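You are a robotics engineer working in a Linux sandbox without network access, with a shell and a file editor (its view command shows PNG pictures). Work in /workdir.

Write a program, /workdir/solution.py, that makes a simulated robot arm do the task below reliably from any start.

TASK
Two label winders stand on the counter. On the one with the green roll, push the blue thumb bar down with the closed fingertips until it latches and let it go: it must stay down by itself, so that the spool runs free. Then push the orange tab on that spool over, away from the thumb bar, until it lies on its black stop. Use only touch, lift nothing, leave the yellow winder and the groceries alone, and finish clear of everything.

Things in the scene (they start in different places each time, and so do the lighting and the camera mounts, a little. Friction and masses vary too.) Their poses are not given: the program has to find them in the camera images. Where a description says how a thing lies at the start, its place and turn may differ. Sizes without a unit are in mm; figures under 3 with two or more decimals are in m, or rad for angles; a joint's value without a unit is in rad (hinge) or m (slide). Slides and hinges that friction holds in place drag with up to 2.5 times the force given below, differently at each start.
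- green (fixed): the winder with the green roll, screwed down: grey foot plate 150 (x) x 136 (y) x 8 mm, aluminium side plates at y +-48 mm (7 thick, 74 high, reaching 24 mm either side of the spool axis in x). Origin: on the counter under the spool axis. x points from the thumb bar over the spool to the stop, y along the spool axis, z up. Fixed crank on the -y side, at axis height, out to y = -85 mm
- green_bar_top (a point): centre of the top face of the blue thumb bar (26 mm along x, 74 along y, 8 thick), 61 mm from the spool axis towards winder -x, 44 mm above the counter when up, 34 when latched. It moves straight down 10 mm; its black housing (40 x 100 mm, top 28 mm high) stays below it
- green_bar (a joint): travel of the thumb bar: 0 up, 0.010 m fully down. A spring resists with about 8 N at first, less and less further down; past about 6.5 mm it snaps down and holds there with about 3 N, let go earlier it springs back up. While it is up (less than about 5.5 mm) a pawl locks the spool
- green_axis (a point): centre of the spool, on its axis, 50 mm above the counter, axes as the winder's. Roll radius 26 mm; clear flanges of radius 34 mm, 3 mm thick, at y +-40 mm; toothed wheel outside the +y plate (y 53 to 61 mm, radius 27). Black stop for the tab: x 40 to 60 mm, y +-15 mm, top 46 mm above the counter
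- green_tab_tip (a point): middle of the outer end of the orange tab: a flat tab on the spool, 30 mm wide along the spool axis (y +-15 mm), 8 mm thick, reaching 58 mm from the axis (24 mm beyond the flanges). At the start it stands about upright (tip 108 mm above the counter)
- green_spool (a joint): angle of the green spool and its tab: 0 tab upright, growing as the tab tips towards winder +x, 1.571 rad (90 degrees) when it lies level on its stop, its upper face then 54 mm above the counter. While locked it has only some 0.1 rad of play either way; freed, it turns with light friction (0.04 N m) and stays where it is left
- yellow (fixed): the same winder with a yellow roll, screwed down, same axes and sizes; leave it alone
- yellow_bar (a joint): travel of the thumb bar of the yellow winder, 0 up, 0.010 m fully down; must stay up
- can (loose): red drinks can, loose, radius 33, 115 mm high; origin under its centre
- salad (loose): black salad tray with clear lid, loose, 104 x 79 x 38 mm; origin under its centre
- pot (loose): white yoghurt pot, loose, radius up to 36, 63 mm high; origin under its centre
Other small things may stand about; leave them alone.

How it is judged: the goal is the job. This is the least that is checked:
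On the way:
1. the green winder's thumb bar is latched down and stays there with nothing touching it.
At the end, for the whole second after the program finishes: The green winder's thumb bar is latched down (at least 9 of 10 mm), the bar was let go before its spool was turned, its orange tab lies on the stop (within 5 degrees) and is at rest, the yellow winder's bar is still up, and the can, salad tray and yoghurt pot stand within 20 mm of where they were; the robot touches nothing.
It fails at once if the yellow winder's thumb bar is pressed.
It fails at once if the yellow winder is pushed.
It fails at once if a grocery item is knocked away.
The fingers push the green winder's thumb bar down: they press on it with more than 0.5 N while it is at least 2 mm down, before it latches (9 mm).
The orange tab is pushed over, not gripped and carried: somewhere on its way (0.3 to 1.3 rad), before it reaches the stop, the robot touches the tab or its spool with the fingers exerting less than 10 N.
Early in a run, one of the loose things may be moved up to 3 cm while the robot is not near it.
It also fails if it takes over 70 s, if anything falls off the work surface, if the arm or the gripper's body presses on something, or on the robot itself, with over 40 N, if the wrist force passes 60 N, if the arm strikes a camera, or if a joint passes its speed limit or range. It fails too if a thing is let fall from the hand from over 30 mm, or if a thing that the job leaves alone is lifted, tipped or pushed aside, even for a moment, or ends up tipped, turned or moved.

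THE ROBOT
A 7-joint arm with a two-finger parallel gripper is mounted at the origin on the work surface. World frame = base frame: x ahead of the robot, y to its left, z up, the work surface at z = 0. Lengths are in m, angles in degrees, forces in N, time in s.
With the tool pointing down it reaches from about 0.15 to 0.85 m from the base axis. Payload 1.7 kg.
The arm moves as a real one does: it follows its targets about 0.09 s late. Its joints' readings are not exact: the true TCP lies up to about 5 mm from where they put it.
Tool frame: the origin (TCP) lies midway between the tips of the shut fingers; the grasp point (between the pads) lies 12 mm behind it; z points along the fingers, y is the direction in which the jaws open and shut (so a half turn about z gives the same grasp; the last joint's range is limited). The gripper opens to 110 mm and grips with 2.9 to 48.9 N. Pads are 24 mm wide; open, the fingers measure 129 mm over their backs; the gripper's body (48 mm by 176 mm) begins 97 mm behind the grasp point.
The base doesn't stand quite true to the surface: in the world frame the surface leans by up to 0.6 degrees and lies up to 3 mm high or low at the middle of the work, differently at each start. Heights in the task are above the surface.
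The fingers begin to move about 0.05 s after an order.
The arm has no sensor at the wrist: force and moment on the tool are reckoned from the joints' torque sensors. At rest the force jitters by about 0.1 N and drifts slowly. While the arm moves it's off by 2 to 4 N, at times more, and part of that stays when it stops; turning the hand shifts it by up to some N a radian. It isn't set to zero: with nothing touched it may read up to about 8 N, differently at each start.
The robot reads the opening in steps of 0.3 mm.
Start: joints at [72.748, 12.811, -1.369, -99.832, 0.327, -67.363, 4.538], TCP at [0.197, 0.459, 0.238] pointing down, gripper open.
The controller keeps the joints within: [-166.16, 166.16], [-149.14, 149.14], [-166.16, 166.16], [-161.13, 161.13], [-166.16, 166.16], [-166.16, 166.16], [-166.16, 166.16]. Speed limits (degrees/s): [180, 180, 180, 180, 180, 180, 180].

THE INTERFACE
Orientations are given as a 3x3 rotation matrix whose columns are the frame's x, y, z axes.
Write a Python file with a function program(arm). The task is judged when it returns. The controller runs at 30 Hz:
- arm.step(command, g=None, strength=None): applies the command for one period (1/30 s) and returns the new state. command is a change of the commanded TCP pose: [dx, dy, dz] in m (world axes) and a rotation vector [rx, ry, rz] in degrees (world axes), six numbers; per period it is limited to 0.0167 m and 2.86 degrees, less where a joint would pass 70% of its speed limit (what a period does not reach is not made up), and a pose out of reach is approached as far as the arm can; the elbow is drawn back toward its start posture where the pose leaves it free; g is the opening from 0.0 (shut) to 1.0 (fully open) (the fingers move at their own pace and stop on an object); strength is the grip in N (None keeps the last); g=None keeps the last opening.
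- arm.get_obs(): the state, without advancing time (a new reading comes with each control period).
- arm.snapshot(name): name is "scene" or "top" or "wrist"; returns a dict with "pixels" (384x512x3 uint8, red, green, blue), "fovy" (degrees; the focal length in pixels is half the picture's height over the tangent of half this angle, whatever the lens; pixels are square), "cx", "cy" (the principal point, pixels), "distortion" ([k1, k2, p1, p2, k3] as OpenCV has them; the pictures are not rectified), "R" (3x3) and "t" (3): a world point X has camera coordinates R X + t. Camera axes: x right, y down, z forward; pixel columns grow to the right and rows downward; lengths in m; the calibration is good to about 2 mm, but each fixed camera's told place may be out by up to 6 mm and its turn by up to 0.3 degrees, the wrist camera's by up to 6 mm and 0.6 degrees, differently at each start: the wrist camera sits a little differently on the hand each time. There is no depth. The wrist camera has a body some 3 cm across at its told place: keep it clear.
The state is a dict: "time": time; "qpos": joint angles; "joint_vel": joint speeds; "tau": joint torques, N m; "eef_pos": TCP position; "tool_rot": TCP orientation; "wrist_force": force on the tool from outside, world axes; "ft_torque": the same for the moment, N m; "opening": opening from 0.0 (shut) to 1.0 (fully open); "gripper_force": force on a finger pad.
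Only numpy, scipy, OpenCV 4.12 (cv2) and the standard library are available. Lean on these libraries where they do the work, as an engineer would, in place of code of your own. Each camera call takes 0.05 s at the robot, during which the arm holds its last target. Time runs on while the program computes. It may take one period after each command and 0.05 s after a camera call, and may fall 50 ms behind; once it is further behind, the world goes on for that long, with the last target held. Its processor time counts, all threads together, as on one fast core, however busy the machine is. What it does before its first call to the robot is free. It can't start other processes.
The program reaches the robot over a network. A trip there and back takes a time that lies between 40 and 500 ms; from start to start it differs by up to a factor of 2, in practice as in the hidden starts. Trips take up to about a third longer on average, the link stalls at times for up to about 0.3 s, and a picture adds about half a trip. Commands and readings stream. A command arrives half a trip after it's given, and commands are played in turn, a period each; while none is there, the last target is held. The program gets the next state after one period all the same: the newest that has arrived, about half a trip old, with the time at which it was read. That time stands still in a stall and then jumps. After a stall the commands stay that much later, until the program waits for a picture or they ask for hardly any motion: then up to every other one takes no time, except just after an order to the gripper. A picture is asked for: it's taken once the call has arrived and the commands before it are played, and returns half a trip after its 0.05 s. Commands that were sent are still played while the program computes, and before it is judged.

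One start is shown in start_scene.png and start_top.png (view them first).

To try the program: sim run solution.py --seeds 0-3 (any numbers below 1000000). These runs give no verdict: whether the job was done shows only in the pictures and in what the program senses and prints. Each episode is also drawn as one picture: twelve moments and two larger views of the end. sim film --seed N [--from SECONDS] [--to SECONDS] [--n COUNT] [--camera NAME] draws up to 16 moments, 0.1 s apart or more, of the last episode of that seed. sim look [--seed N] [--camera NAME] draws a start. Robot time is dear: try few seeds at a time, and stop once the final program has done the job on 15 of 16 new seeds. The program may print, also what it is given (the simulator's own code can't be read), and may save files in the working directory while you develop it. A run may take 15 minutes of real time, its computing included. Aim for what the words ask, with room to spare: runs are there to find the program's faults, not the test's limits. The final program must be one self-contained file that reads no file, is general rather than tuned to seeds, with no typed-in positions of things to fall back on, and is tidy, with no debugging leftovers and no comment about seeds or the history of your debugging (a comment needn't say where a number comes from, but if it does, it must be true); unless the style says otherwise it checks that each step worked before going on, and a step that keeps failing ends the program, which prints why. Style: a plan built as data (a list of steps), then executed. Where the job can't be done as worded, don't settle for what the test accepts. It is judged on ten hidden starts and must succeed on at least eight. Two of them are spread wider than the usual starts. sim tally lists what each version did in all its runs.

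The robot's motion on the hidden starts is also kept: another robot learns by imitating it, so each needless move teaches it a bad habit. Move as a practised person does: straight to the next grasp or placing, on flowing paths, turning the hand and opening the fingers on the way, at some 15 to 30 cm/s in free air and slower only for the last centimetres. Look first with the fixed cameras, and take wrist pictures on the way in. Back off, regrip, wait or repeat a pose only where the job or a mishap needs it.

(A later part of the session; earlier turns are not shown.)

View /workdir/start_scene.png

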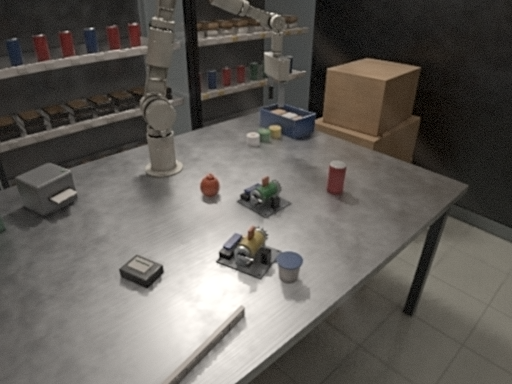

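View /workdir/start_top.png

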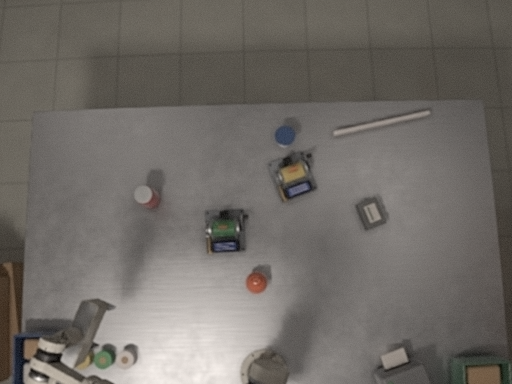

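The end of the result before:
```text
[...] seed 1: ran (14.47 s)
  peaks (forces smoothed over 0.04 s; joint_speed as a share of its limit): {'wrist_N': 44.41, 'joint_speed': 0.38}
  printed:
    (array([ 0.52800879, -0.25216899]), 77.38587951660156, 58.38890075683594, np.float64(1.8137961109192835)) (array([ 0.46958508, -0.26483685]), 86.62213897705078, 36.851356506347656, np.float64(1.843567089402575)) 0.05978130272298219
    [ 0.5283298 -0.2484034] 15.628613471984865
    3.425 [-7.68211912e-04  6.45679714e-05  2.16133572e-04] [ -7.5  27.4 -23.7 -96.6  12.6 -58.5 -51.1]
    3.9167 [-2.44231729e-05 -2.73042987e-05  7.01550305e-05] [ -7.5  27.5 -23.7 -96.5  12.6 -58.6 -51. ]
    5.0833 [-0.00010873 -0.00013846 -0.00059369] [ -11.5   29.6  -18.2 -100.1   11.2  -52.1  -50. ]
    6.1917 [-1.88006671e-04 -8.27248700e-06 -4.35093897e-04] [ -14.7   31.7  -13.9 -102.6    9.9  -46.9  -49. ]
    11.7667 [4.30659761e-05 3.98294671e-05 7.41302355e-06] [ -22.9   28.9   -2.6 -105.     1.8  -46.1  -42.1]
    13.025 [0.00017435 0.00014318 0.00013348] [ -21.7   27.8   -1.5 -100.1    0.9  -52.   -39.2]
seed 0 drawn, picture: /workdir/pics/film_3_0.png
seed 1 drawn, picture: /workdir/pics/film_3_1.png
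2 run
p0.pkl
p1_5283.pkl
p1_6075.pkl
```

```bash
cd /workdir; python3 -c "
from common import *
rows=[]
for f in ('6075','5283'):
    D=pickle.load(open(f'data/p1_{f}.pkl','rb'))
    ims=[p[0]['pixels'][...,::-1] for p in D['pics']]
    rows+=[np.hstack([ims[0],ims[2],ims[3]]),np.hstack([ims[4],ims[5],ims[5]*0])]
    a,b=D['pics'][3][3],D['pics'][4][3]
    for p,o in D['log'][a:b:2]: print('%.2f cmd %.1f z %.1f'%(o['time'],p[2]*1e3,o['eef_pos'][2]*1e3),((o['eef_pos']-p)[:2]*1e3).round(1),o['wrist_force'].round(1))
cv2.imwrite('m.png',np.vstack(rows))"; python3 -c "import matplotlib"
```

View /workdir/m.png

```text
5.98 cmd 60.0 z 60.0 [-0.1 -0.1] [ 5.9 -2.8 -3.1]
6.05 cmd 59.5 z 60.0 [-0.1 -0.1] [ 5.8 -2.7 -3.3]
6.12 cmd 58.9 z 60.0 [-0.1 -0.1] [ 5.9 -2.4 -3.6]
6.18 cmd 58.4 z 60.0 [-0.1 -0.1] [ 5.9 -2.5 -3.5]
6.22 cmd 57.9 z 60.0 [-0.1 -0.1] [ 6.  -2.6 -3.5]
6.27 cmd 57.3 z 59.9 [-0.  -0.1] [ 5.8 -2.6 -3.8]
6.37 cmd 56.8 z 59.7 [0.3 0.1] [ 6.4 -2.  -3.2]
6.45 cmd 56.3 z 59.1 [0.1 0.2] [ 5.8 -2.2 -2.8]
6.52 cmd 55.7 z 58.6 [0.1 0.2] [ 5.5 -2.5 -2.6]
6.58 cmd 55.2 z 58.2 [0.1 0.1] [ 5.4 -2.2 -2.8]
6.64 cmd 54.7 z 57.7 [0.1 0. ] [ 5.1 -2.1 -2.5]
6.69 cmd 54.1 z 57.3 [0.1 0. ] [ 5.5 -1.5 -2.9]
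6.76 cmd 53.6 z 56.8 [0.1 0. ] [ 4.6 -1.4 -3.1]
6.83 cmd 53.1 z 56.4 [0.1 0. ] [ 4.6 -1.6 -3.4]
6.87 cmd 52.5 z 56.1 [0.1 0. ] [ 4.1 -0.9 -3.8]
6.97 cmd 52.0 z 55.4 [0.1 0. ] [ 4.1 -2.  -2.8]
7.05 cmd 51.5 z 54.8 [0.1 0.1] [ 4.2 -2.6 -3.4]
7.11 cmd 50.9 z 54.3 [0.1 0.1] [ 3.9 -1.8 -3.1]
7.17 cmd 50.4 z 53.9 [0.1 0.1] [ 4.5 -1.6 -2.6]
7.25 cmd 49.9 z 53.4 [0.2 0.1] [ 5.5 -1.9 -4. ]
7.32 cmd 49.3 z 53.0 [0.2 0.1] [ 5.7 -2.8 -3.5]
7.38 cmd 48.8 z 52.6 [0.2 0.1] [ 5.6 -2.8 -3.3]
7.45 cmd 48.3 z 52.1 [0.2 0.1] [ 6.2 -4.  -4.2]
7.52 cmd 47.7 z 51.7 [0.3 0.1] [ 6.8 -2.7 -3.4]
7.58 cmd 47.2 z 51.2 [0.3 0.2] [ 7.1 -2.3 -3.6]
7.65 cmd 46.7 z 50.6 [0.3 0.1] [ 7.2 -2.3 -3.5]
7.70 cmd 46.1 z 50.1 [0.2 0.1] [ 6.9 -1.8 -3.7]
7.77 cmd 45.6 z 49.4 [0.2 0.1] [ 7.3 -1.5 -4. ]
7.83 cmd 45.1 z 48.7 [0.1 0.1] [ 6.6 -2.  -3. ]
7.92 cmd 44.5 z 48.0 [0.1 0.1] [ 7.1 -1.6 -3.2]
7.98 cmd 44.0 z 47.4 [0.1 0. ] [ 6.2 -2.8 -2.9]
8.05 cmd 43.5 z 46.8 [0.1 0.1] [ 6.8 -1.9 -2.8]
8.10 cmd 42.9 z 46.5 [0.1 0. ] [ 6.7 -1.6 -1.4]
8.14 cmd 42.4 z 46.4 [0.1 0. ] [ 5.1 -1.8  3.5]
8.21 cmd 41.9 z 46.3 [0.1 0.1] [ 4.  -2.3  6.1]
8.32 cmd 41.3 z 45.8 [0.1 0. ] [ 3.  -2.7  5.9]
8.37 cmd 40.8 z 45.5 [0.1 0. ] [ 3.3 -3.6  5.2]
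8.43 cmd 40.3 z 44.9 [0.1 0.1] [ 2.7 -3.4  4.5]
8.51 cmd 39.7 z 44.2 [0.1 0.1] [ 4.3 -2.4  3. ]
8.57 cmd 39.2 z 43.5 [0.1 0.1] [ 3.9 -2.7  2. ]
8.64 cmd 38.7 z 42.8 [0.1 0.1] [ 3.6 -3.   1.3]
8.72 cmd 38.1 z 41.9 [0.1 0.1] [ 4.5 -3.2 -0.1]
8.78 cmd 37.6 z 41.1 [0.1 0. ] [ 5.3 -2.9 -1. ]
8.84 cmd 37.1 z 40.4 [0.1 0.1] [ 5.  -2.3 -1.8]
8.89 cmd 36.5 z 39.9 [0.1 0.1] [ 5.  -1.9 -2.5]
8.97 cmd 36.0 z 39.2 [0. 0.] [ 5.1 -4.  -2.5]
9.04 cmd 35.5 z 38.7 [ 0. -0.] [ 4.2 -3.9 -3. ]
9.12 cmd 34.9 z 38.1 [ 0. -0.] [ 4.1 -4.2 -2.9]
9.18 cmd 34.4 z 37.7 [0.1 0. ] [ 4.5 -3.5 -2.1]
9.25 cmd 33.9 z 37.2 [0.1 0. ] [ 4.4 -3.6 -1.8]
9.32 cmd 33.3 z 36.7 [0.1 0. ] [ 4.9 -3.  -1.5]
9.38 cmd 32.8 z 36.4 [0.1 0. ] [ 5.1 -2.6  2.4]
9.44 cmd 32.3 z 36.3 [0.1 0. ] [ 3.2 -2.8  5.3]
9.45 cmd 31.7 z 36.3 [0.1 0. ] [ 3.3 -2.9  5.4]
9.58 cmd 31.2 z 36.2 [0.2 0.1] [ 1.  -3.4 12.8]
9.65 cmd 30.7 z 36.2 [0.2 0.1] [-0.3 -4.  16.5]
9.72 cmd 31.0 z 36.1 [0.2 0.1] [-1.4 -4.4 19.8]
9.78 cmd 31.9 z 36.1 [0.2 0.1] [-2.4 -4.7 23.1]
9.81 cmd 33.5 z 36.1 [0.2 0.1] [-2.8 -4.8 25. ]
9.85 cmd 35.5 z 36.0 [0.2 0.1] [-3.2 -4.6 27.4]
9.93 cmd 38.0 z 36.0 [0.3 0.1] [-5.1 -5.1 32. ]
10.05 cmd 40.8 z 35.9 [0.3 0.1] [-6.8 -5.5 34.8]
10.09 cmd 43.8 z 36.0 [0.3 0.1] [-5.8 -5.1 32.2]
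10.17 cmd 46.9 z 36.1 [0.2 0.1] [-2.8 -4.8 23.4]
10.23 cmd 49.9 z 36.2 [0.2 0.1] [-0.1 -5.3 12.8]
10.30 cmd 52.7 z 36.4 [0.1 0. ] [ 4.6 -4.8 -0.4]
10.37 cmd 55.1 z 37.2 [-0.1  0. ] [ 5.2 -3.7 -2.1]
10.45 cmd 57.2 z 39.8 [-1.4 -0.5] [ 5.3 -1.4 -4.3]
10.52 cmd 58.7 z 43.1 [-1.2 -0.5] [ 4.7 -2.2 -4.3]
10.58 cmd 59.7 z 46.8 [-0.6 -0.3] [ 5.6 -2.6 -3.1]
10.65 cmd 60.0 z 50.2 [-0.2 -0.2] [ 6.2 -3.7 -2.9]
6.23 cmd 60.0 z 59.6 [-0.2 -0. ] [-3.3 -2.3 -0.7]
6.30 cmd 59.5 z 59.6 [-0.2 -0. ] [-3.6 -2.2 -0.7]
6.35 cmd 58.9 z 59.6 [-0.2 -0. ] [-3.7 -2.3 -0.8]
6.42 cmd 58.4 z 59.6 [-0.2 -0. ] [-3.7 -2.3 -0.6]
6.48 cmd 57.9 z 59.6 [-0.2 -0. ] [-3.2 -2.4 -0.9]
6.56 cmd 57.3 z 59.8 [-0.1 -0.1] [-2.7 -1.9 -1. ]
6.62 cmd 56.8 z 59.9 [ 0.2 -0.2] [-2.3 -2.3 -0.1]
6.68 cmd 56.3 z 59.7 [ 0.4 -0.1] [-2.8 -1.9 -0.1]
6.75 cmd 55.7 z 59.1 [0.4 0.2] [-2.9 -2.4 -0.4]
6.84 cmd 55.2 z 58.3 [0.2 0.2] [-2.4 -1.3 -0.8]
6.89 cmd 54.7 z 57.9 [0.2 0.1] [-2.4 -1.7 -0.5]
6.96 cmd 54.1 z 57.4 [0.1 0.1] [-1.2 -1.5  0.2]
7.04 cmd 53.6 z 56.8 [ 0.1 -0. ] [-0.9 -2.3 -0.5]
7.10 cmd 53.1 z 56.3 [0.1 0. ] [-2.  -3.1 -0.3]
7.17 cmd 52.5 z 56.0 [0.1 0. ] [-2.5 -2.8 -0.6]
7.22 cmd 52.0 z 55.6 [ 0.1 -0. ] [-2.6 -3.  -0. ]
7.28 cmd 51.5 z 55.1 [ 0.1 -0.1] [-3.2 -3.1 -0.2]
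7.37 cmd 50.9 z 54.4 [0.1 0. ] [-3.1 -3.5  0.9]
7.40 cmd 50.4 z 54.2 [0.1 0. ] [-2.9 -3.4  0.3]
7.46 cmd 49.9 z 53.7 [0.1 0. ] [-4.3 -3.  -0.2]
7.56 cmd 49.3 z 52.9 [0.1 0. ] [-3.9 -2.8  0.3]
7.62 cmd 48.8 z 52.4 [0.1 0. ] [-3.  -2.5 -0.5]
7.69 cmd 48.3 z 51.8 [0.1 0. ] [-2.4 -2.4 -0.2]
7.76 cmd 47.7 z 51.3 [0.1 0. ] [-1.7 -2.7  1.2]
7.83 cmd 47.2 z 50.8 [0.1 0. ] [-2.3 -2.6  1. ]
7.88 cmd 46.7 z 50.3 [0.1 0. ] [-1.9 -3.2  0.3]
7.97 cmd 46.1 z 49.6 [0.1 0. ] [-1.1 -4.2  0.6]
8.03 cmd 45.6 z 49.2 [0.1 0.1] [-1.5 -3.6  1.1]
8.08 cmd 45.1 z 48.8 [0.1 0. ] [-1.9 -3.   1.2]
8.18 cmd 44.5 z 48.2 [0.1 0. ] [-1.3 -2.6  1.5]
8.24 cmd 44.0 z 47.7 [0.1 0. ] [-2.4 -1.8  0.5]
8.30 cmd 43.5 z 47.2 [0.1 0. ] [-2.7 -3.1  0.9]
8.37 cmd 42.9 z 46.7 [0.1 0. ] [-3.2 -3.6  1.2]
8.43 cmd 42.4 z 46.2 [0.1 0. ] [-3.1 -2.6 -0.5]
8.50 cmd 41.9 z 45.7 [0.1 0. ] [-3.  -2.7  0.7]
8.57 cmd 41.3 z 45.3 [ 0.2 -0. ] [-3.4 -2.9  0.5]
8.62 cmd 40.8 z 44.9 [ 0.2 -0. ] [-3.7 -2.2  0.2]
8.68 cmd 40.3 z 44.5 [ 0.2 -0. ] [-3.5 -2.8  0.3]
8.74 cmd 39.7 z 44.1 [ 0.3 -0. ] [-3.1 -2.4  0.1]
8.79 cmd 39.2 z 43.8 [ 0.3 -0.1] [-3.5 -1.3  1.2]
8.86 cmd 38.7 z 43.6 [ 0.3 -0.1] [-5.3 -0.2  9.4]
8.97 cmd 38.1 z 43.0 [ 0.3 -0.1] [-5.6  0.1  7.1]
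9.04 cmd 37.6 z 42.6 [ 0.3 -0.1] [-4.6 -0.8  5.8]
9.11 cmd 37.1 z 42.1 [ 0.3 -0. ] [-4.7 -2.   6. ]
9.18 cmd 36.5 z 41.6 [ 0.3 -0.1] [-3.9 -2.3  5.8]
9.22 cmd 36.0 z 41.1 [ 0.3 -0.1] [-3.7 -1.4  5.5]
9.22 cmd 35.5 z 41.1 [ 0.3 -0.1] [-3.7 -1.4  5.5]
9.29 cmd 34.9 z 40.5 [ 0.3 -0.1] [-4.4  0.1  4.2]
9.43 cmd 34.4 z 38.7 [ 0.2 -0. ] [-3.9 -2.4  1.1]
9.47 cmd 33.9 z 38.1 [ 0.2 -0. ] [-2.5 -2.9  0.9]
9.57 cmd 33.3 z 36.9 [ 0.2 -0. ] [-2.1 -1.9  0.5]
9.64 cmd 32.8 z 36.2 [0.1 0. ] [-2.5 -2.3  0.6]
9.68 cmd 32.3 z 35.9 [0.1 0.1] [-1.8 -2.1  0.6]
9.75 cmd 31.7 z 35.4 [0. 0.] [-2.8 -1.6  1.5]
9.82 cmd 31.2 z 34.9 [0.1 0. ] [-3.9 -2.2  0.9]
9.91 cmd 30.7 z 34.2 [0.1 0. ] [-4.7 -2.4 -0.1]
9.97 cmd 30.1 z 33.7 [0.1 0. ] [-4.4 -2.9  0.4]
10.00 cmd 29.6 z 33.7 [0.1 0. ] [-4.7 -2.2  3.9]
10.07 cmd 29.1 z 33.6 [0.1 0. ] [-5.6 -1.1  8.6]
10.17 cmd 28.5 z 33.5 [0.1 0. ] [-6.5  0.3 16.5]
10.22 cmd 28.4 z 33.4 [0.1 0. ] [-6.8  0.9 19.5]
10.28 cmd 29.0 z 33.4 [0.1 0. ] [-8.   1.9 24.5]
10.35 cmd 30.4 z 33.3 [0.1 0. ] [-9.1  2.7 29.3]
10.43 cmd 32.3 z 33.3 [0.1 0. ] [-9.9  3.9 33.2]
10.49 cmd 34.8 z 33.2 [0.1 0.1] [-10.6   5.   36.8]
10.57 cmd 37.7 z 33.2 [0.1 0. ] [-11.6   6.   40.4]
10.64 cmd 40.8 z 33.1 [0.1 0. ] [-11.9   6.3  42.5]
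10.71 cmd 44.1 z 33.2 [0.1 0. ] [-11.1   5.5  37.9]
10.77 cmd 47.4 z 33.3 [0.1 0. ] [-9.6  3.5 30.4]
10.83 cmd 50.6 z 33.4 [0.1 0. ] [-6.5  1.4 18.5]
10.89 cmd 53.5 z 33.6 [0.1 0. ] [-3.8 -0.9  6.2]
10.97 cmd 55.9 z 34.4 [0.1 0. ] [-1.6 -2.2 -0.8]
11.03 cmd 57.9 z 36.3 [-1.   0.6] [-1.8 -1.4 -1.5]
11.11 cmd 59.2 z 39.8 [-1.3  0.7] [-2.7 -2.3 -3. ]
11.15 cmd 59.9 z 42.2 [-1.   0.5] [-1.9 -4.  -1.4]
Traceback (most recent call last):
  File "<string>", line 1, in <module>
    import matplotlib
ModuleNotFoundError: No module named 'matplotlib'
```

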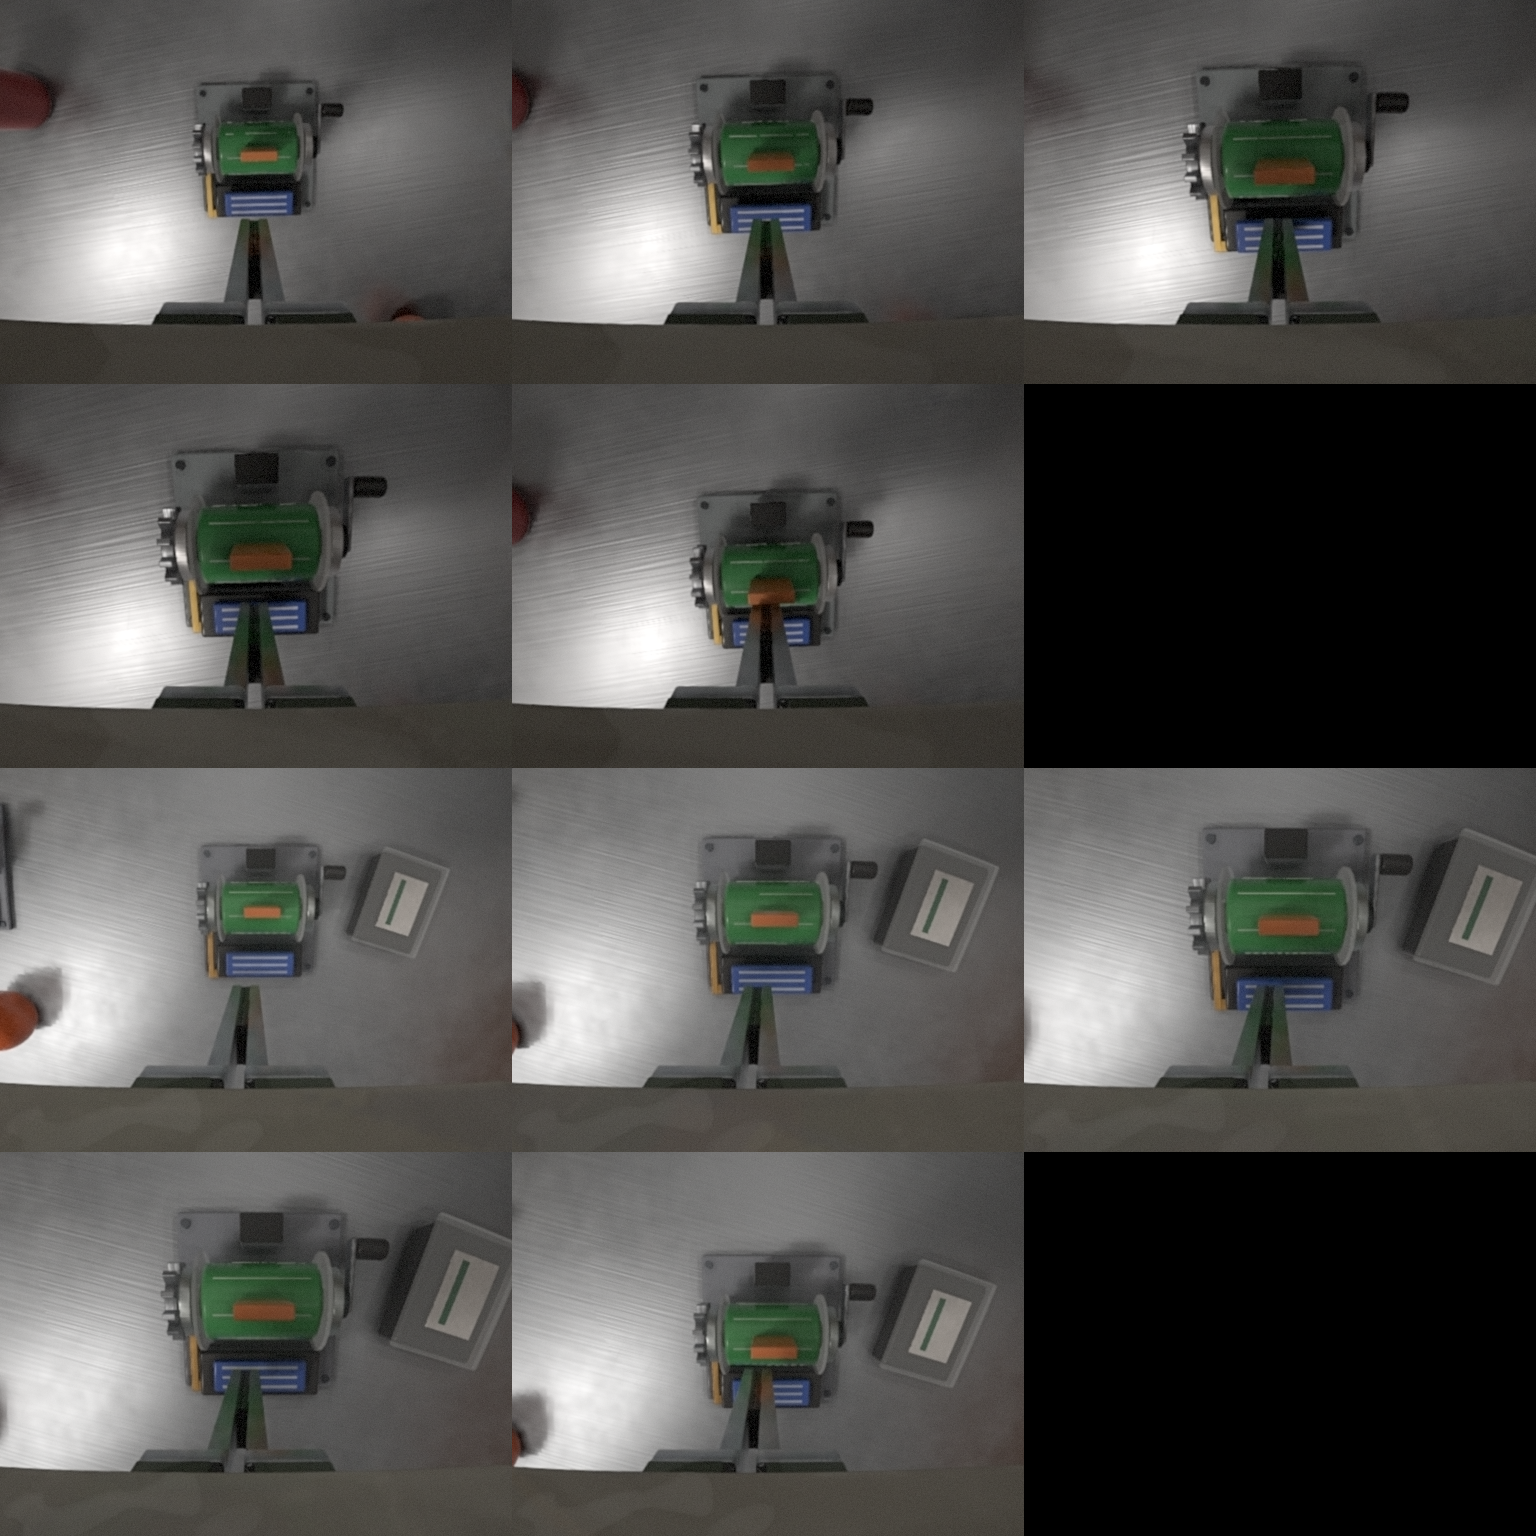

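```bash
cd /workdir; python3 -c "
from common import *
rows=[]
for f in ('6075','5283'):
    D=pickle.load(open(f'data/p1_{f}.pkl','rb'))
    r=[]
    for i,(s,o,p,_) in enumerate(D['pics']):
        C=-s['R'].T@s['t'];Rt=o['tool_rot']
        print((Rt.T@(C-o['eef_pos'])*1e3).round(1),np.degrees(Rot.from_matrix(Rt.T@s['R'].T).as_euler('zyx')).round(2),proj(s,o['eef_pos']).round(1),s['fovy'],s['cx'],s['cy'])
        if i in (1,2):
            im=cv2.resize(np.clip(s['pixels'][100:340,160:350,::-1]*1.6,0,255).astype(np.uint8),None,fx=4,fy=4,interpolation=cv2.INTER_CUBIC)
            for X in ([0,0,0],[.012,0,0],[.012,0,-.05]):
                u=(proj(s,o['eef_pos']+Rt@X)[0]-[160,100]+.5)*4;cv2.circle(im,tuple(u.astype(int)),3,(0,0,255),-1)
            r.append(im)
    rows.append(np.hstack(r))
cv2.imwrite('m.png',np.vstack(rows))"
```

View /workdir/m.png

View /workdir/pics/film_3_0.png

```text
[  69.6    3.4 -177.6] [ 8.976e+01 -1.365e+01 -6.000e-02] [[250.2 228.6]] 71.12764980498984 255.47058430012882 192.04444288356055
[  70.8    4.  -177. ] [ 8.998e+01 -1.369e+01 -1.000e-02] [[249.7 230.2]] 71.12764980498984 255.47058430012882 192.04444288356055
[  70.7    4.1 -179.7] [ 8.999e+01 -1.370e+01 -4.000e-02] [[249.5 228.6]] 71.12764980498984 255.47058430012882 192.04444288356055
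[  70.8    4.  -179.4] [ 8.998e+01 -1.368e+01 -2.000e-02] [[249.7 229. ]] 71.12764980498984 255.47058430012882 192.04444288356055
[  70.8    4.  -176.6] [ 8.998e+01 -1.367e+01 -1.000e-02] [[249.7 230.7]] 71.12764980498984 255.47058430012882 192.04444288356055
[  69.9    4.1 -175.9] [ 9.000e+01 -1.361e+01  2.000e-02] [[249.7 230. ]] 71.12764980498984 255.47058430012882 192.04444288356055
[  69.     2.3 -177.8] [ 90.   -13.66  -0.1 ] [[251.8 227.6]] 71.12764980498984 255.47058430012882 192.04444288356055
[  70.6    4.  -177.3] [ 8.999e+01 -1.366e+01 -2.000e-02] [[249.7 230. ]] 71.12764980498984 255.47058430012882 192.04444288356055
[  70.7    3.6 -178.1] [ 8.996e+01 -1.371e+01  5.000e-02] [[250.6 229.4]] 71.12764980498984 255.47058430012882 192.04444288356055
[  70.7    3.8 -178.6] [ 8.998e+01 -1.371e+01  2.000e-02] [[250.2 229.2]] 71.12764980498984 255.47058430012882 192.04444288356055
[  70.9    4.  -176.5] [ 8.998e+01 -1.366e+01 -3.000e-02] [[249.6 230.7]] 71.12764980498984 255.47058430012882 192.04444288356055
[  69.8    4.2 -175.9] [ 8.996e+01 -1.361e+01 -6.000e-02] [[249.2 229.9]] 71.12764980498984 255.47058430012882 192.04444288356055
```

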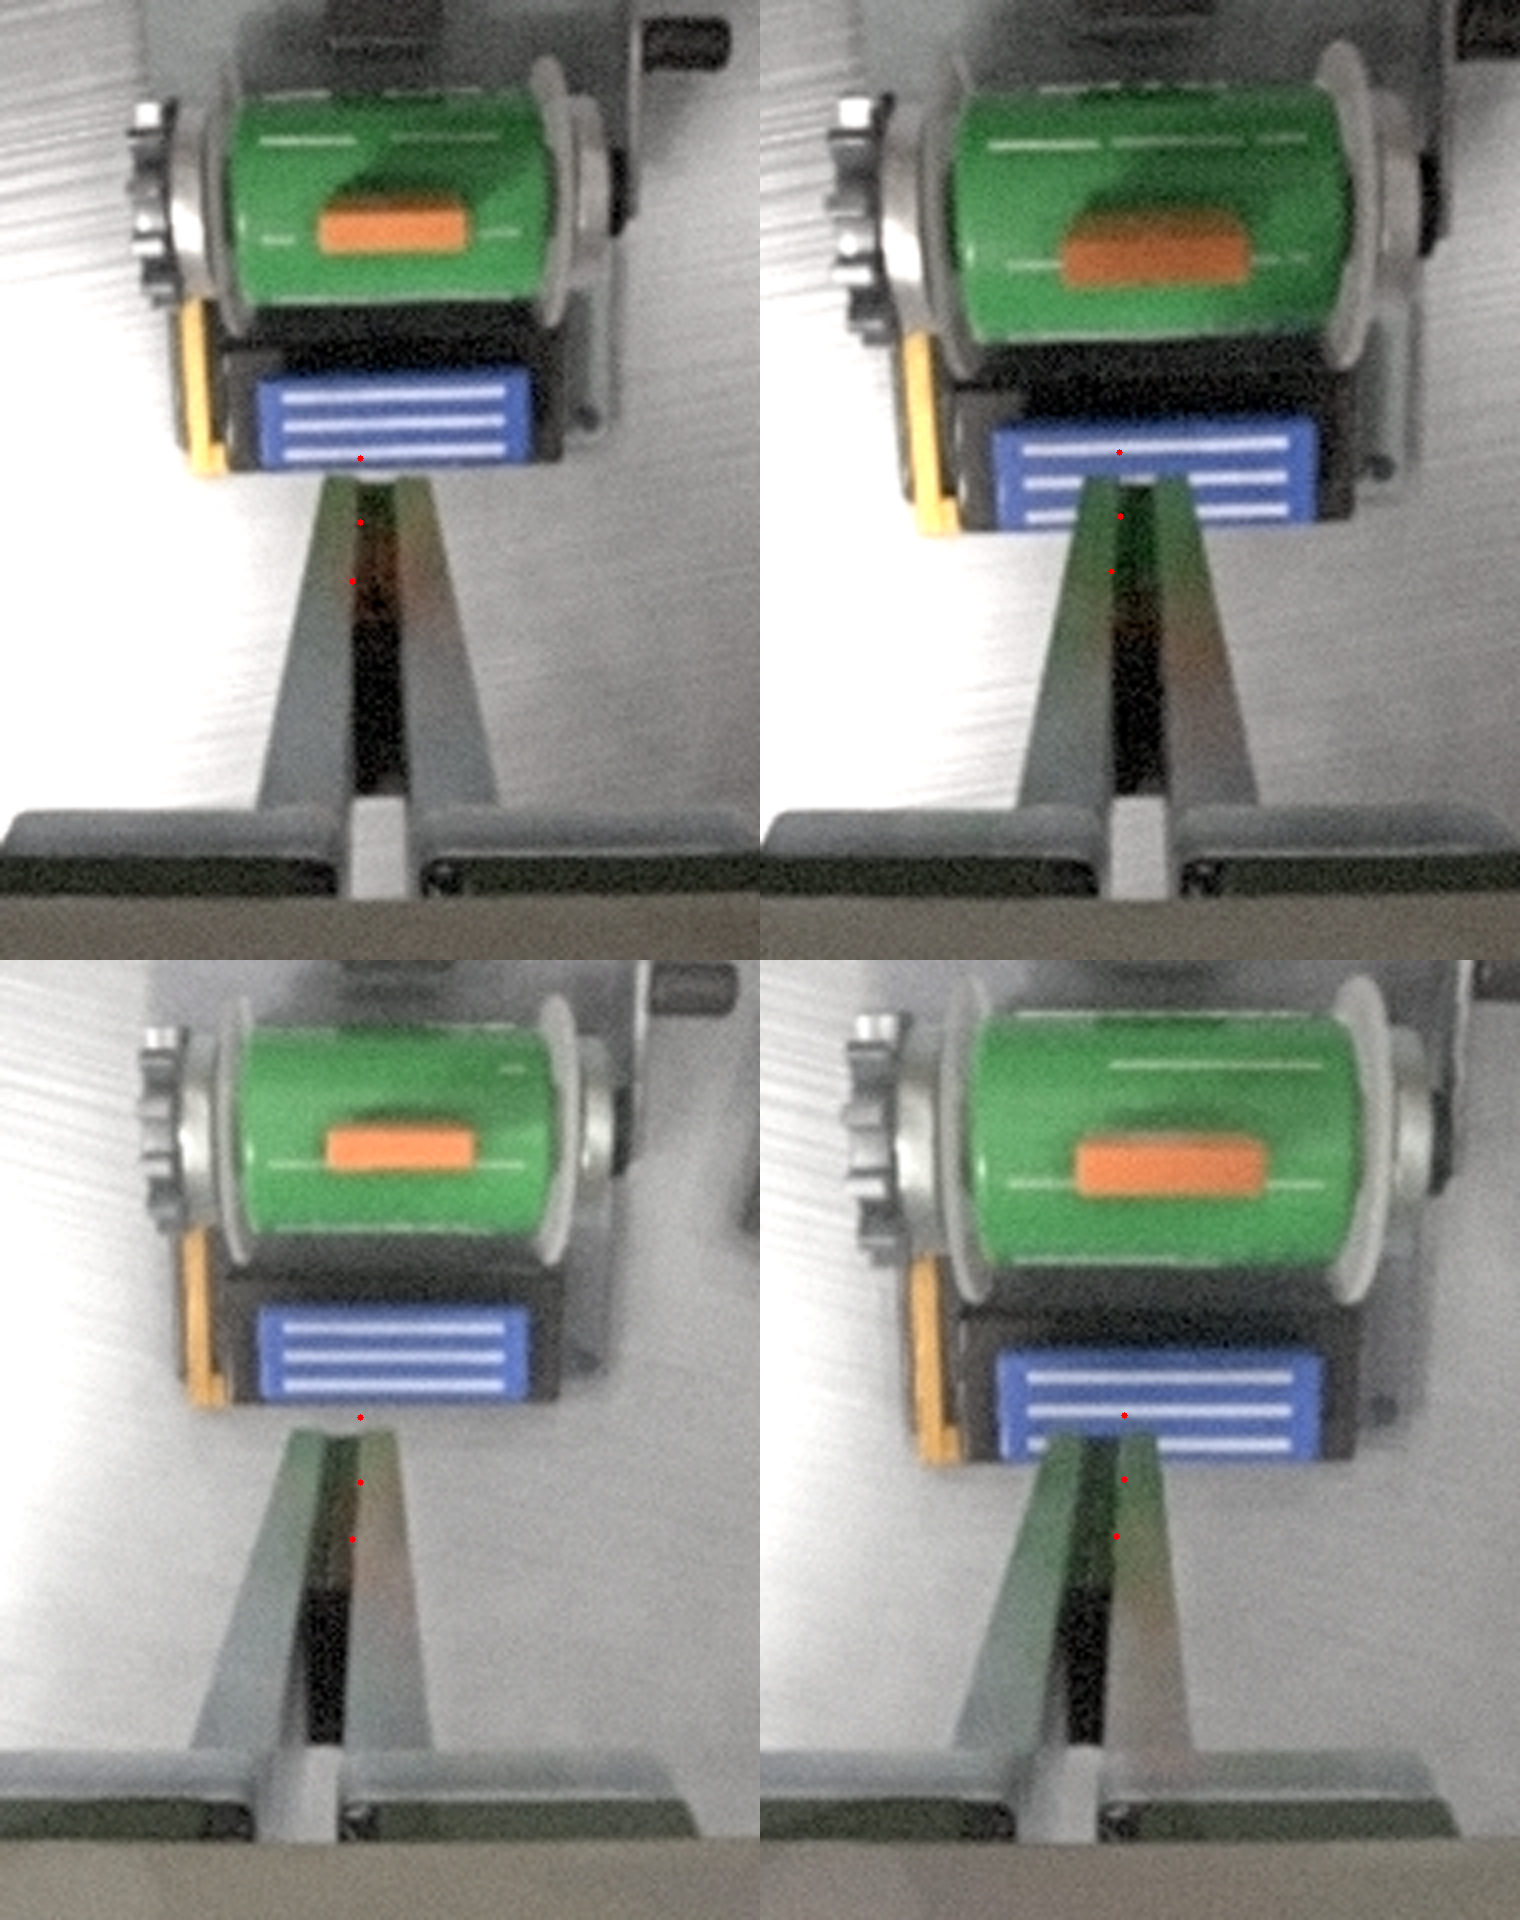

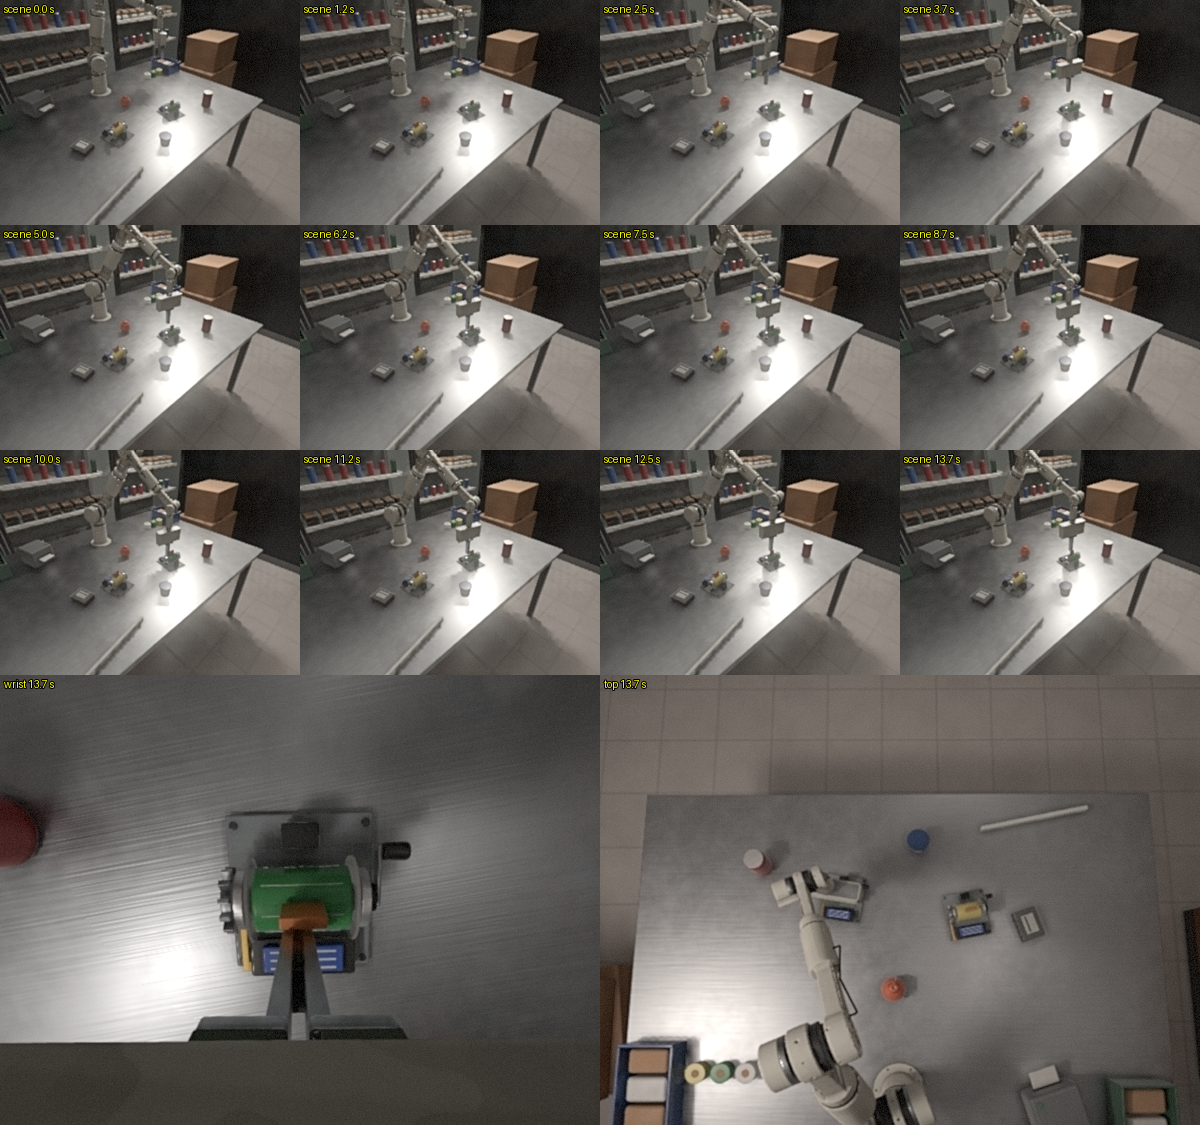

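```bash
cd /workdir; cat > solution.py <<'E'
"""Latch the green label winder's thumb bar, then push its tab over onto the stop.

The top camera finds the winder, one wrist picture on the way in places it relative to the
fingertips, and touching the thumb bar gives its height. Lengths are in m. Points named in
capitals are in the winder's frame: x from the bar to the stop, y along the spool, z up.
"""
from collections import deque, namedtuple

import cv2
import numpy as np
from scipy.interpolate import BPoly
from scipy.ndimage import gaussian_filter1d, map_coordinates
from scipy.optimize import least_squares
from scipy.spatial.transform import Rotation

# The winder.
BAR_X, BAR_TOP, BAR_TRAVEL = -0.061, 0.044, 0.010
BAR_LENGTH, BAR_WIDTH = 0.074, 0.026
AXIS_Z, ROLL_LENGTH, ROLL_DIAMETER = 0.050, 0.077, 0.052
TAB_LYING_TOP = 0.054

# The hand.
PERIOD = 1 / 30
GRIP = 8.0                                   # N, just holds the fingers shut
TIP_FRONT = np.array([0.010, 0.0, 0.0])      # fingertips' edge on the camera's side, tool frame
FREE_SPEED, NEAR_SPEED, TAB_SPEED = 0.28, 0.18, 0.10
PRESS_SPEED, SEAT_SPEED = 0.015, 0.003
ACCELERATION = 0.5
TURN_RATE = np.radians(70)

# Places of the TCP.
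HEIGHT_DOUBT = 0.010                         # of the winder's height, until the bar is touched
LOOK = (-0.080, 0, 0.145)
OVER_BAR = (BAR_X, 0, BAR_TOP + HEIGHT_DOUBT)
BEHIND_TAB = (-0.030, 0, 0.096)
ON_TAB = (0.049, 0, TAB_LYING_TOP)
CLEAR = (0.015, 0, 0.145)

TRIES = 3
RED, GREEN, BLUE = range(3)


class StepFailed(Exception):
    """A step did not work; the message says why."""


class Frame:
    """An upright frame in the world: an origin and a turn about z."""

    def __init__(self, origin, yaw):
        self.origin, self.yaw = np.array(origin, float), float(yaw)
        self.turn = Rotation.from_euler("z", yaw)

    def world(self, points):
        return self.origin + self.turn.apply(points)


# ---------------------------------------------------------------- seeing

class View:
    """A picture with its calibration."""

    def __init__(self, shot):
        pixels = shot["pixels"].astype(np.float32)
        grey = np.median(pixels[::8, ::8].reshape(-1, 3), axis=0)
        self.rgb = cv2.GaussianBlur(pixels * (grey.mean() / grey), (0, 0), 0.7)
        focal = len(pixels) / 2 / np.tan(np.radians(shot["fovy"]) / 2)
        self.K = np.array([[focal, 0, shot["cx"]], [0, focal, shot["cy"]], [0, 0, 1]])
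        self.distortion = np.array(shot["distortion"], float)
        self.R = np.array(shot["R"], float)
        self.centre = -self.R.T @ shot["t"]

    def project(self, points):
        local = (np.reshape(points, (-1, 3)) - self.centre) @ self.R.T
        return cv2.projectPoints(local, np.zeros(3), np.zeros(3), self.K, self.distortion)[0][:, 0]

    def on_level(self, pixels, z):
        """World points at height z that are seen at these pixels."""
        flat = cv2.undistortPoints(np.array(pixels, float).reshape(-1, 1, 2), self.K, self.distortion)[:, 0]
        rays = np.c_[flat, np.ones(len(flat))] @ self.R
        return self.centre + rays * (z - self.centre[2]) / rays[:, 2:]

    def excess(self, channel):
        """By how much one colour channel exceeds both others."""
        a, b = (self.rgb[..., c] for c in range(3) if c != channel)
        return self.rgb[..., channel] - np.maximum(a, b)

    def purity(self, channel):
        """The excess as a share of the brightness, so that shade matters little."""
        return self.excess(channel) / (self.rgb.sum(axis=2) + 30)


def sample(image, pixels):
    return map_coordinates(image, [pixels[..., 1], pixels[..., 0]], order=1, mode="nearest")


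def patches(view, channel, z, size):
    """Patches of a colour, of about the given size: (centre, long direction, misfit) of each."""
    purity, found = view.purity(channel), []
    for threshold in (0.025, 0.04, 0.06):
        mask = (purity > threshold).astype(np.uint8)
        for outline in cv2.findContours(mask, cv2.RETR_EXTERNAL, cv2.CHAIN_APPROX_NONE)[0]:
            if len(outline) < 20:
                continue
            centre, sides, angle = cv2.minAreaRect(view.on_level(outline, z)[:, :2].astype(np.float32))
            angle = np.radians(angle if sides[0] > sides[1] else angle + 90)
            misfit = np.linalg.norm(np.sort(sides)[::-1] - size)
            if misfit < 0.025:
                found.append((np.array(centre), np.array([np.cos(angle), np.sin(angle)]), misfit))
    return found


def find_winder(view):
    """The frame of the winder: a green roll with a blue bar lying alongside it."""
    rolls = patches(view, GREEN, AXIS_Z, (ROLL_LENGTH, ROLL_DIAMETER))
    pairs = []
    for bar, along, bar_misfit in patches(view, BLUE, BAR_TOP, (BAR_LENGTH, BAR_WIDTH)):
        for roll, _, roll_misfit in rolls:
            ahead = np.array([along[1], -along[0]])
            ahead *= np.sign(ahead @ (roll - bar))
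            origin = bar - BAR_X * ahead
            miss = np.linalg.norm(origin - roll)
            if miss < 0.02:
                pairs.append((miss + bar_misfit + roll_misfit, *origin, np.arctan2(ahead[1], ahead[0])))
    if not pairs:
        raise StepFailed("no green roll with a blue bar beside it is in view")
    _, x, y, yaw = min(pairs)
    return Frame((x, y, 0), yaw)


def bar_rim():
    """Points on the ends and the rear edge of the bar's top, with their outward normals.

    The front edge merges with the bar's side, and the fingers may hide the rear edge's middle.
    """
    rim = []
    for side in (-1, 1):
        rim += [(BAR_X + x, side * BAR_LENGTH / 2, BAR_TOP, 0, side, 0) for x in np.linspace(-0.008, 0.008, 9)]
        rim += [(BAR_X - BAR_WIDTH / 2, side * y, BAR_TOP, -1, 0, 0) for y in np.linspace(0.024, 0.034, 9)]
    return np.hsplit(np.array(rim), 2)


def fit_bar(view, guess):
    """The frame, height included, in which an unpressed bar would look as this one does."""
    points, normals = bar_rim()
    blue = view.excess(BLUE)
    pose = np.r_[guess.origin, guess.yaw]
    for reach in (8, 4, 3):
        frame = Frame(pose[:3], pose[3])
        expected = view.project(frame.world(points))
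        outward = view.project(frame.world(points + 0.001 * normals)) - expected
        outward /= np.linalg.norm(outward, axis=1, keepdims=True)
        offsets = np.arange(-reach, reach, 0.1)
        profiles = sample(blue, expected[:, None] + offsets[:, None] * outward[:, None])
        fall = -gaussian_filter1d(profiles, 7, order=1, mode="nearest")
        edges = expected + offsets[fall.argmax(axis=1), None] * outward

        def misses(p):
            return ((view.project(Frame(p[:3], p[3]).world(points)) - edges) * outward).sum(axis=1)

        pose = least_squares(misses, pose, loss="soft_l1", f_scale=0.5, x_scale=[1, 1, 5, 20]).x
    if np.median(np.abs(misses(pose))) > 0.6:
        raise StepFailed("the thumb bar's outline is not clear in the wrist picture")
    return Frame(pose[:3], pose[3])


def mount_error(view, tip):
    """How far the wrist camera sits from its told place, from where it sees the fingertips.

    The shut pads show as a dark slit between the fingers; `tip` is where that should end.
    """
    grey = view.rgb.mean(axis=2)
    u, v = np.round(view.project(tip)[0]).astype(int)
    across = cv2.blur(grey, (5, 5))
    slit = np.minimum(np.roll(across, 9, axis=1), np.roll(across, -9, axis=1)) - cv2.blur(grey, (9, 5))
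    rows = np.arange(v + 18, v + 60)
    columns = u - 25 + slit[rows, u - 25:u + 26].argmax(axis=1)
    du, dv, u0, v0 = cv2.fitLine(np.c_[columns, rows].astype(np.float32), cv2.DIST_L1, 0, 0.01, 0.01).ravel()
    rows = np.arange(v - 18, v + 18, 0.25)
    line = np.c_[u0 + (rows - v0) * du / dv, rows]
    fall = -gaussian_filter1d(np.log(sample(grey, line) + 10), 4, order=1, mode="nearest")
    error = tip - view.on_level(line[fall.argmax()], tip[2])[0]
    if np.linalg.norm(error) > 0.014:
        raise StepFailed("the fingertips are not clear in the wrist picture")
    return error


# ---------------------------------------------------------------- moving

class Hand:
    """Streams TCP targets with the fingers shut and keeps the newest readings."""

    def __init__(self, arm):
        self.arm = arm
        self.readings = deque(maxlen=12)         # (time, TCP height, upward force)
        state = arm.get_obs()
        self.position, self.turn = np.array(state["eef_pos"]), Rotation.from_matrix(state["tool_rot"])

    def send(self, position, turn=None):
        """Commands one period; says whether a new reading came with it."""
        turn = self.turn if turn is None else turn
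        change = np.r_[position - self.position, (turn * self.turn.inv()).as_rotvec(degrees=True)]
        state = self.arm.step(change, g=0.0, strength=GRIP)
        self.position, self.turn = position, turn
        fresh = not self.readings or state["time"] > self.readings[-1][0]
        if fresh:
            self.readings.append((state["time"], state["eef_pos"][2], state["wrist_force"][2]))
        return fresh

    def sink(self, speed, floor):
        """One period of straight descent that does not go below `floor`."""
        drop = np.clip(self.position[2] - floor, 0, speed * PERIOD)
        return self.send(self.position - (0, 0, drop))

    def usual_force(self):
        return np.median([force for _, _, force in self.readings])

    def glide(self, points, turn, speed, end_speed):
        """Follows the Bezier curve from here through the control points, turning on the way."""
        path = BPoly(np.vstack([self.position, points])[:, None], [0, 1])(np.linspace(0, 1, 400))
        pieces = np.linalg.norm(np.diff(path, axis=0), axis=1)
        done = np.cumsum(pieces) - pieces / 2
        squared = np.minimum(2 * ACCELERATION * done, end_speed ** 2 + 2 * ACCELERATION * (pieces.sum() - done))
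        times = np.r_[0, np.cumsum(pieces / np.clip(np.sqrt(squared), 1e-4, speed))]
        first, swing = self.turn, (turn * self.turn.inv()).as_rotvec()
        duration = max(times[-1], 1.5 * np.linalg.norm(swing) / TURN_RATE)
        for share in np.linspace(0, 1, int(duration / PERIOD) + 2)[1:]:
            position = np.array([np.interp(share * times[-1], times, axis) for axis in path.T])
            self.send(position, Rotation.from_rotvec(swing * share ** 2 * (3 - 2 * share)) * first)


# ---------------------------------------------------------------- the job

class Job:
    """The actions and checks that the plan is made of, and what they have found out."""

    def __init__(self, arm):
        self.arm, self.hand = arm, Hand(arm)
        self.winder = None           # where the winder is, for moving
        self.seen = None             # where the wrist camera saw it, with the bar up
        self.mount_error = np.zeros(3)
        self.stop_height = None      # where the tab was felt to stop, above the counter

    def wrist_view(self):
        view = View(self.arm.snapshot("wrist"))
        view.centre += self.mount_error
        return view

    def glide(self, points, speed, end_speed=0.0):
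        """Moves with the fingers down and the wrist camera on the winder's +x side."""
        turn = self.winder.turn * Rotation.from_euler("x", np.pi)
        self.hand.glide(self.winder.world(points), turn, speed, end_speed)

    def locate_from_above(self):
        self.winder = find_winder(View(self.arm.snapshot("top")))

    def locate_from_hand(self):
        view = View(self.arm.snapshot("wrist"))
        state = self.arm.get_obs()
        if np.linalg.norm(state["eef_pos"] - self.hand.position) > 0.005:
            raise StepFailed("the arm has not reached the place above the winder")
        if state["opening"] > 0.03:
            raise StepFailed("the fingers are not shut")
        self.mount_error = mount_error(view, state["eef_pos"] + state["tool_rot"] @ TIP_FRONT)
        view.centre += self.mount_error
        self.seen = fit_bar(view, find_winder(view))
        bar = view.on_level(view.project(self.seen.world((BAR_X, 0, BAR_TOP))), BAR_TOP)[0]
        self.winder = Frame(bar - self.seen.turn.apply((BAR_X, 0, BAR_TOP)), self.seen.yaw)

    def press_bar(self):
        """Feels for the bar's top, takes the winder's height from it, and pushes through the snap.

        Readings come late, so the target never leads them by as much as the bar's travel, and
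        by much less once a gap in them could have hidden the first touch.
        """
        hand, start = self.hand, self.hand.position[2]
        lead, top, touches, idle = 0.008, None, [], hand.usual_force()
        floor = start - 2 * HEIGHT_DOUBT - BAR_TRAVEL
        for _ in range(int(10 / PERIOD)):
            before = hand.readings[-1][1]
            fresh = hand.sink(PRESS_SPEED, max(floor, min(before, start) - lead))
            _, z, force = hand.readings[-1]
            if top is not None and hand.position[2] < floor + 1e-5:
                break
            if not fresh:
                continue
            if z < start + 0.003 and force - idle > 15:
                top = z + BAR_TRAVEL
                break
            if top is not None:
                continue
            if min(before, start) - z > 0.002:
                lead = 0.0035
            if z < start + 0.003 and force - idle > 4.5:
                touches.append((min(before, z + 0.002) + z) / 2)
            else:
                touches, idle = [], hand.usual_force()
            if len(touches) == 2:
                top = touches[0]
                floor = top - 0.95 * BAR_TRAVEL
            elif z < floor + 0.001:
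                break
        if top is not None:
            self.winder.origin[2] = top - BAR_TOP

    def check_bar_down(self, view=None):
        now = fit_bar(view or self.wrist_view(), Frame(self.seen.origin - (0, 0, BAR_TRAVEL / 2), self.seen.yaw))
        travel = self.seen.origin[2] - now.origin[2]
        print(f"thumb bar seen {travel * 1000:.1f} mm down")
        if travel < BAR_TRAVEL / 2:
            raise StepFailed("the thumb bar is not down")

    def seat_tab(self):
        """Eases the tab down until the stop is felt under it."""
        hand, idle = self.hand, self.hand.usual_force()
        expected = self.winder.world(ON_TAB)[2]
        self.stop_height = None
        for _ in range(int(4 / PERIOD)):
            hand.sink(SEAT_SPEED, max(expected - 0.005, min(hand.readings[-1][1], expected) - 0.002))
            _, z, force = hand.readings[-1]
            if z < expected + 0.008 and force - idle > 6:
                self.stop_height = z - self.winder.origin[2]
                return

    def check_tab_down(self):
        view = self.wrist_view()
        if self.stop_height is None:
            raise StepFailed("the stop was not felt under the tab")
        print(f"tab felt to stop {self.stop_height * 1000:.1f} mm above the counter")
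        if self.stop_height > TAB_LYING_TOP + 0.003:
            raise StepFailed("the tab sticks before it reaches the stop")
        face = [(x, y, TAB_LYING_TOP) for x in (0.042, 0.047, 0.052) for y in (-0.008, 0, 0.008)]
        if np.median(sample(view.purity(RED), view.project(self.seen.world(face)))) < 0.04:
            raise StepFailed("the orange tab is not seen on the stop")
        self.check_bar_down(view)


# actions and redo (what leads back to the step's start) are lists of (method, *arguments).
Step = namedtuple("Step", "name actions check redo", defaults=[()])


def at_height(point, z):
    return (*point[:2], z)


PLAN = [
    Step("find the green winder", [], Job.locate_from_above),
    Step("come in over the winder",
         [(Job.glide, [at_height(LOOK, 0.21), LOOK], FREE_SPEED)],
         Job.locate_from_hand),
    Step("latch the thumb bar and let it go",
         [(Job.glide, [at_height(OVER_BAR, 0.10), OVER_BAR], NEAR_SPEED, PRESS_SPEED),
          (Job.press_bar,),
          (Job.glide, [at_height(OVER_BAR, BEHIND_TAB[2]), BEHIND_TAB], NEAR_SPEED)],
         Job.check_bar_down),
    Step("push the tab onto its stop and lift clear",
         [(Job.glide, [(0.020, 0, BEHIND_TAB[2]), at_height(ON_TAB, 0.092), ON_TAB], TAB_SPEED, SEAT_SPEED),
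          (Job.seat_tab,),
          (Job.glide, [at_height(ON_TAB, 0.11), CLEAR], NEAR_SPEED)],
         Job.check_tab_down,
         redo=[(Job.glide, [(-0.045, 0, CLEAR[2]), BEHIND_TAB], NEAR_SPEED)]),
]


def carry_out(job, step):
    """Does a step and checks it, up to TRIES times; says whether it worked."""
    for attempt in range(TRIES):
        for action, *arguments in [*(step.redo if attempt else ()), *step.actions]:
            action(job, *arguments)
        try:
            step.check(job)
            return True
        except StepFailed as why:
            print(f"{step.name}, try {attempt + 1} of {TRIES}: {why}")
    return False


def program(arm):
    job = Job(arm)
    for step in PLAN:
        if not carry_out(job, step):
            print(f"stopped: could not {step.name}")
            return
    print("done: the thumb bar is latched and the tab lies on its stop")
E
cat > off.py <<'E'
from solution import *
import pickle,time
for f in ('6075','5283'):
    D=pickle.load(open(f'data/p1_{f}.pkl','rb'))
    t=time.time();w=find_winder(View(D['top']));print('top',w.origin*1e3,np.degrees(w.yaw),time.time()-t)
    for i,(s,o,p,_) in enumerate(D['pics']):
        t=time.time();v=View(s)
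        if i<2:
            e=mount_error(v,o['eef_pos']+o['tool_rot']@TIP_FRONT);print(' mount',(o['tool_rot'].T@e*1e3).round(1))
        v.centre+=e
        if i<2: g=find_winder(v)
        else: g=Frame(seen.origin-(0,0,.005),seen.yaw)
        r=fit_bar(v,g)
        if i<2: seen=r
        print(i,(g.origin*1e3).round(1),(r.origin*1e3).round(1),np.degrees([g.yaw,r.yaw]).round(1),round(time.time()-t,3))
E
python3 off.py; for s in $(seq 6 35); do sim look --seed $s --camera top; done | tail -1
```

```text
top [607.31495263 181.90528594   0.        ] -9.15336608886719 0.024295806884765625
 mount [ 4.3 -2.7  0. ]
0 [600.7 179.6   0. ] [599.  179.9   2.6] [-7.8 -8.1] 0.049
 mount [ 2.9 -3.1  0. ]
1 [599.3 179.2   0. ] [597.6 180.6   2.7] [-8.8 -8.1] 0.055
2 [597.6 180.6  -2.3] [597.6 180.2   1.5] [-8.1 -8.2] 0.027
3 [597.6 180.6  -2.3] [601.9 185.8   2.3] [-8.1 -2.2] 0.034
4 [597.6 180.6  -2.3] [597.3 180.2  -9. ] [-8.1 -8.2] 0.027
5 [597.6 180.6  -2.3] [597.3 180.1  -8.2] [-8.1 -8.3] 0.025
top [ 528.28374702 -247.54819853    0.        ] 16.941976547241214 0.02326059341430664
 mount [3.4 4.4 0. ]
0 [ 530.7 -259.6    0. ] [ 528.5 -259.9   -1. ] [15.5 15.6] 0.047
 mount [1.8 3.3 0. ]
1 [ 528.5 -259.     0. ] [ 526.6 -259.3   -1.5] [15.6 15.7] 0.049
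2 [ 526.6 -259.3   -6.5] [ 527.1 -259.9   -2. ] [15.7 15.3] 0.027
3 [ 526.6 -259.3   -6.5] [ 533.2 -257.9   -2.6] [15.7 15.6] 0.032
4 [ 526.6 -259.3   -6.5] [ 527.1 -259.8  -12.1] [15.7 15.4] 0.028
5 [ 526.6 -259.3   -6.5] [ 528.1 -260.1   -9.5] [15.7 14.7] 0.032
picture: /workdir/pics/look_38.png
```

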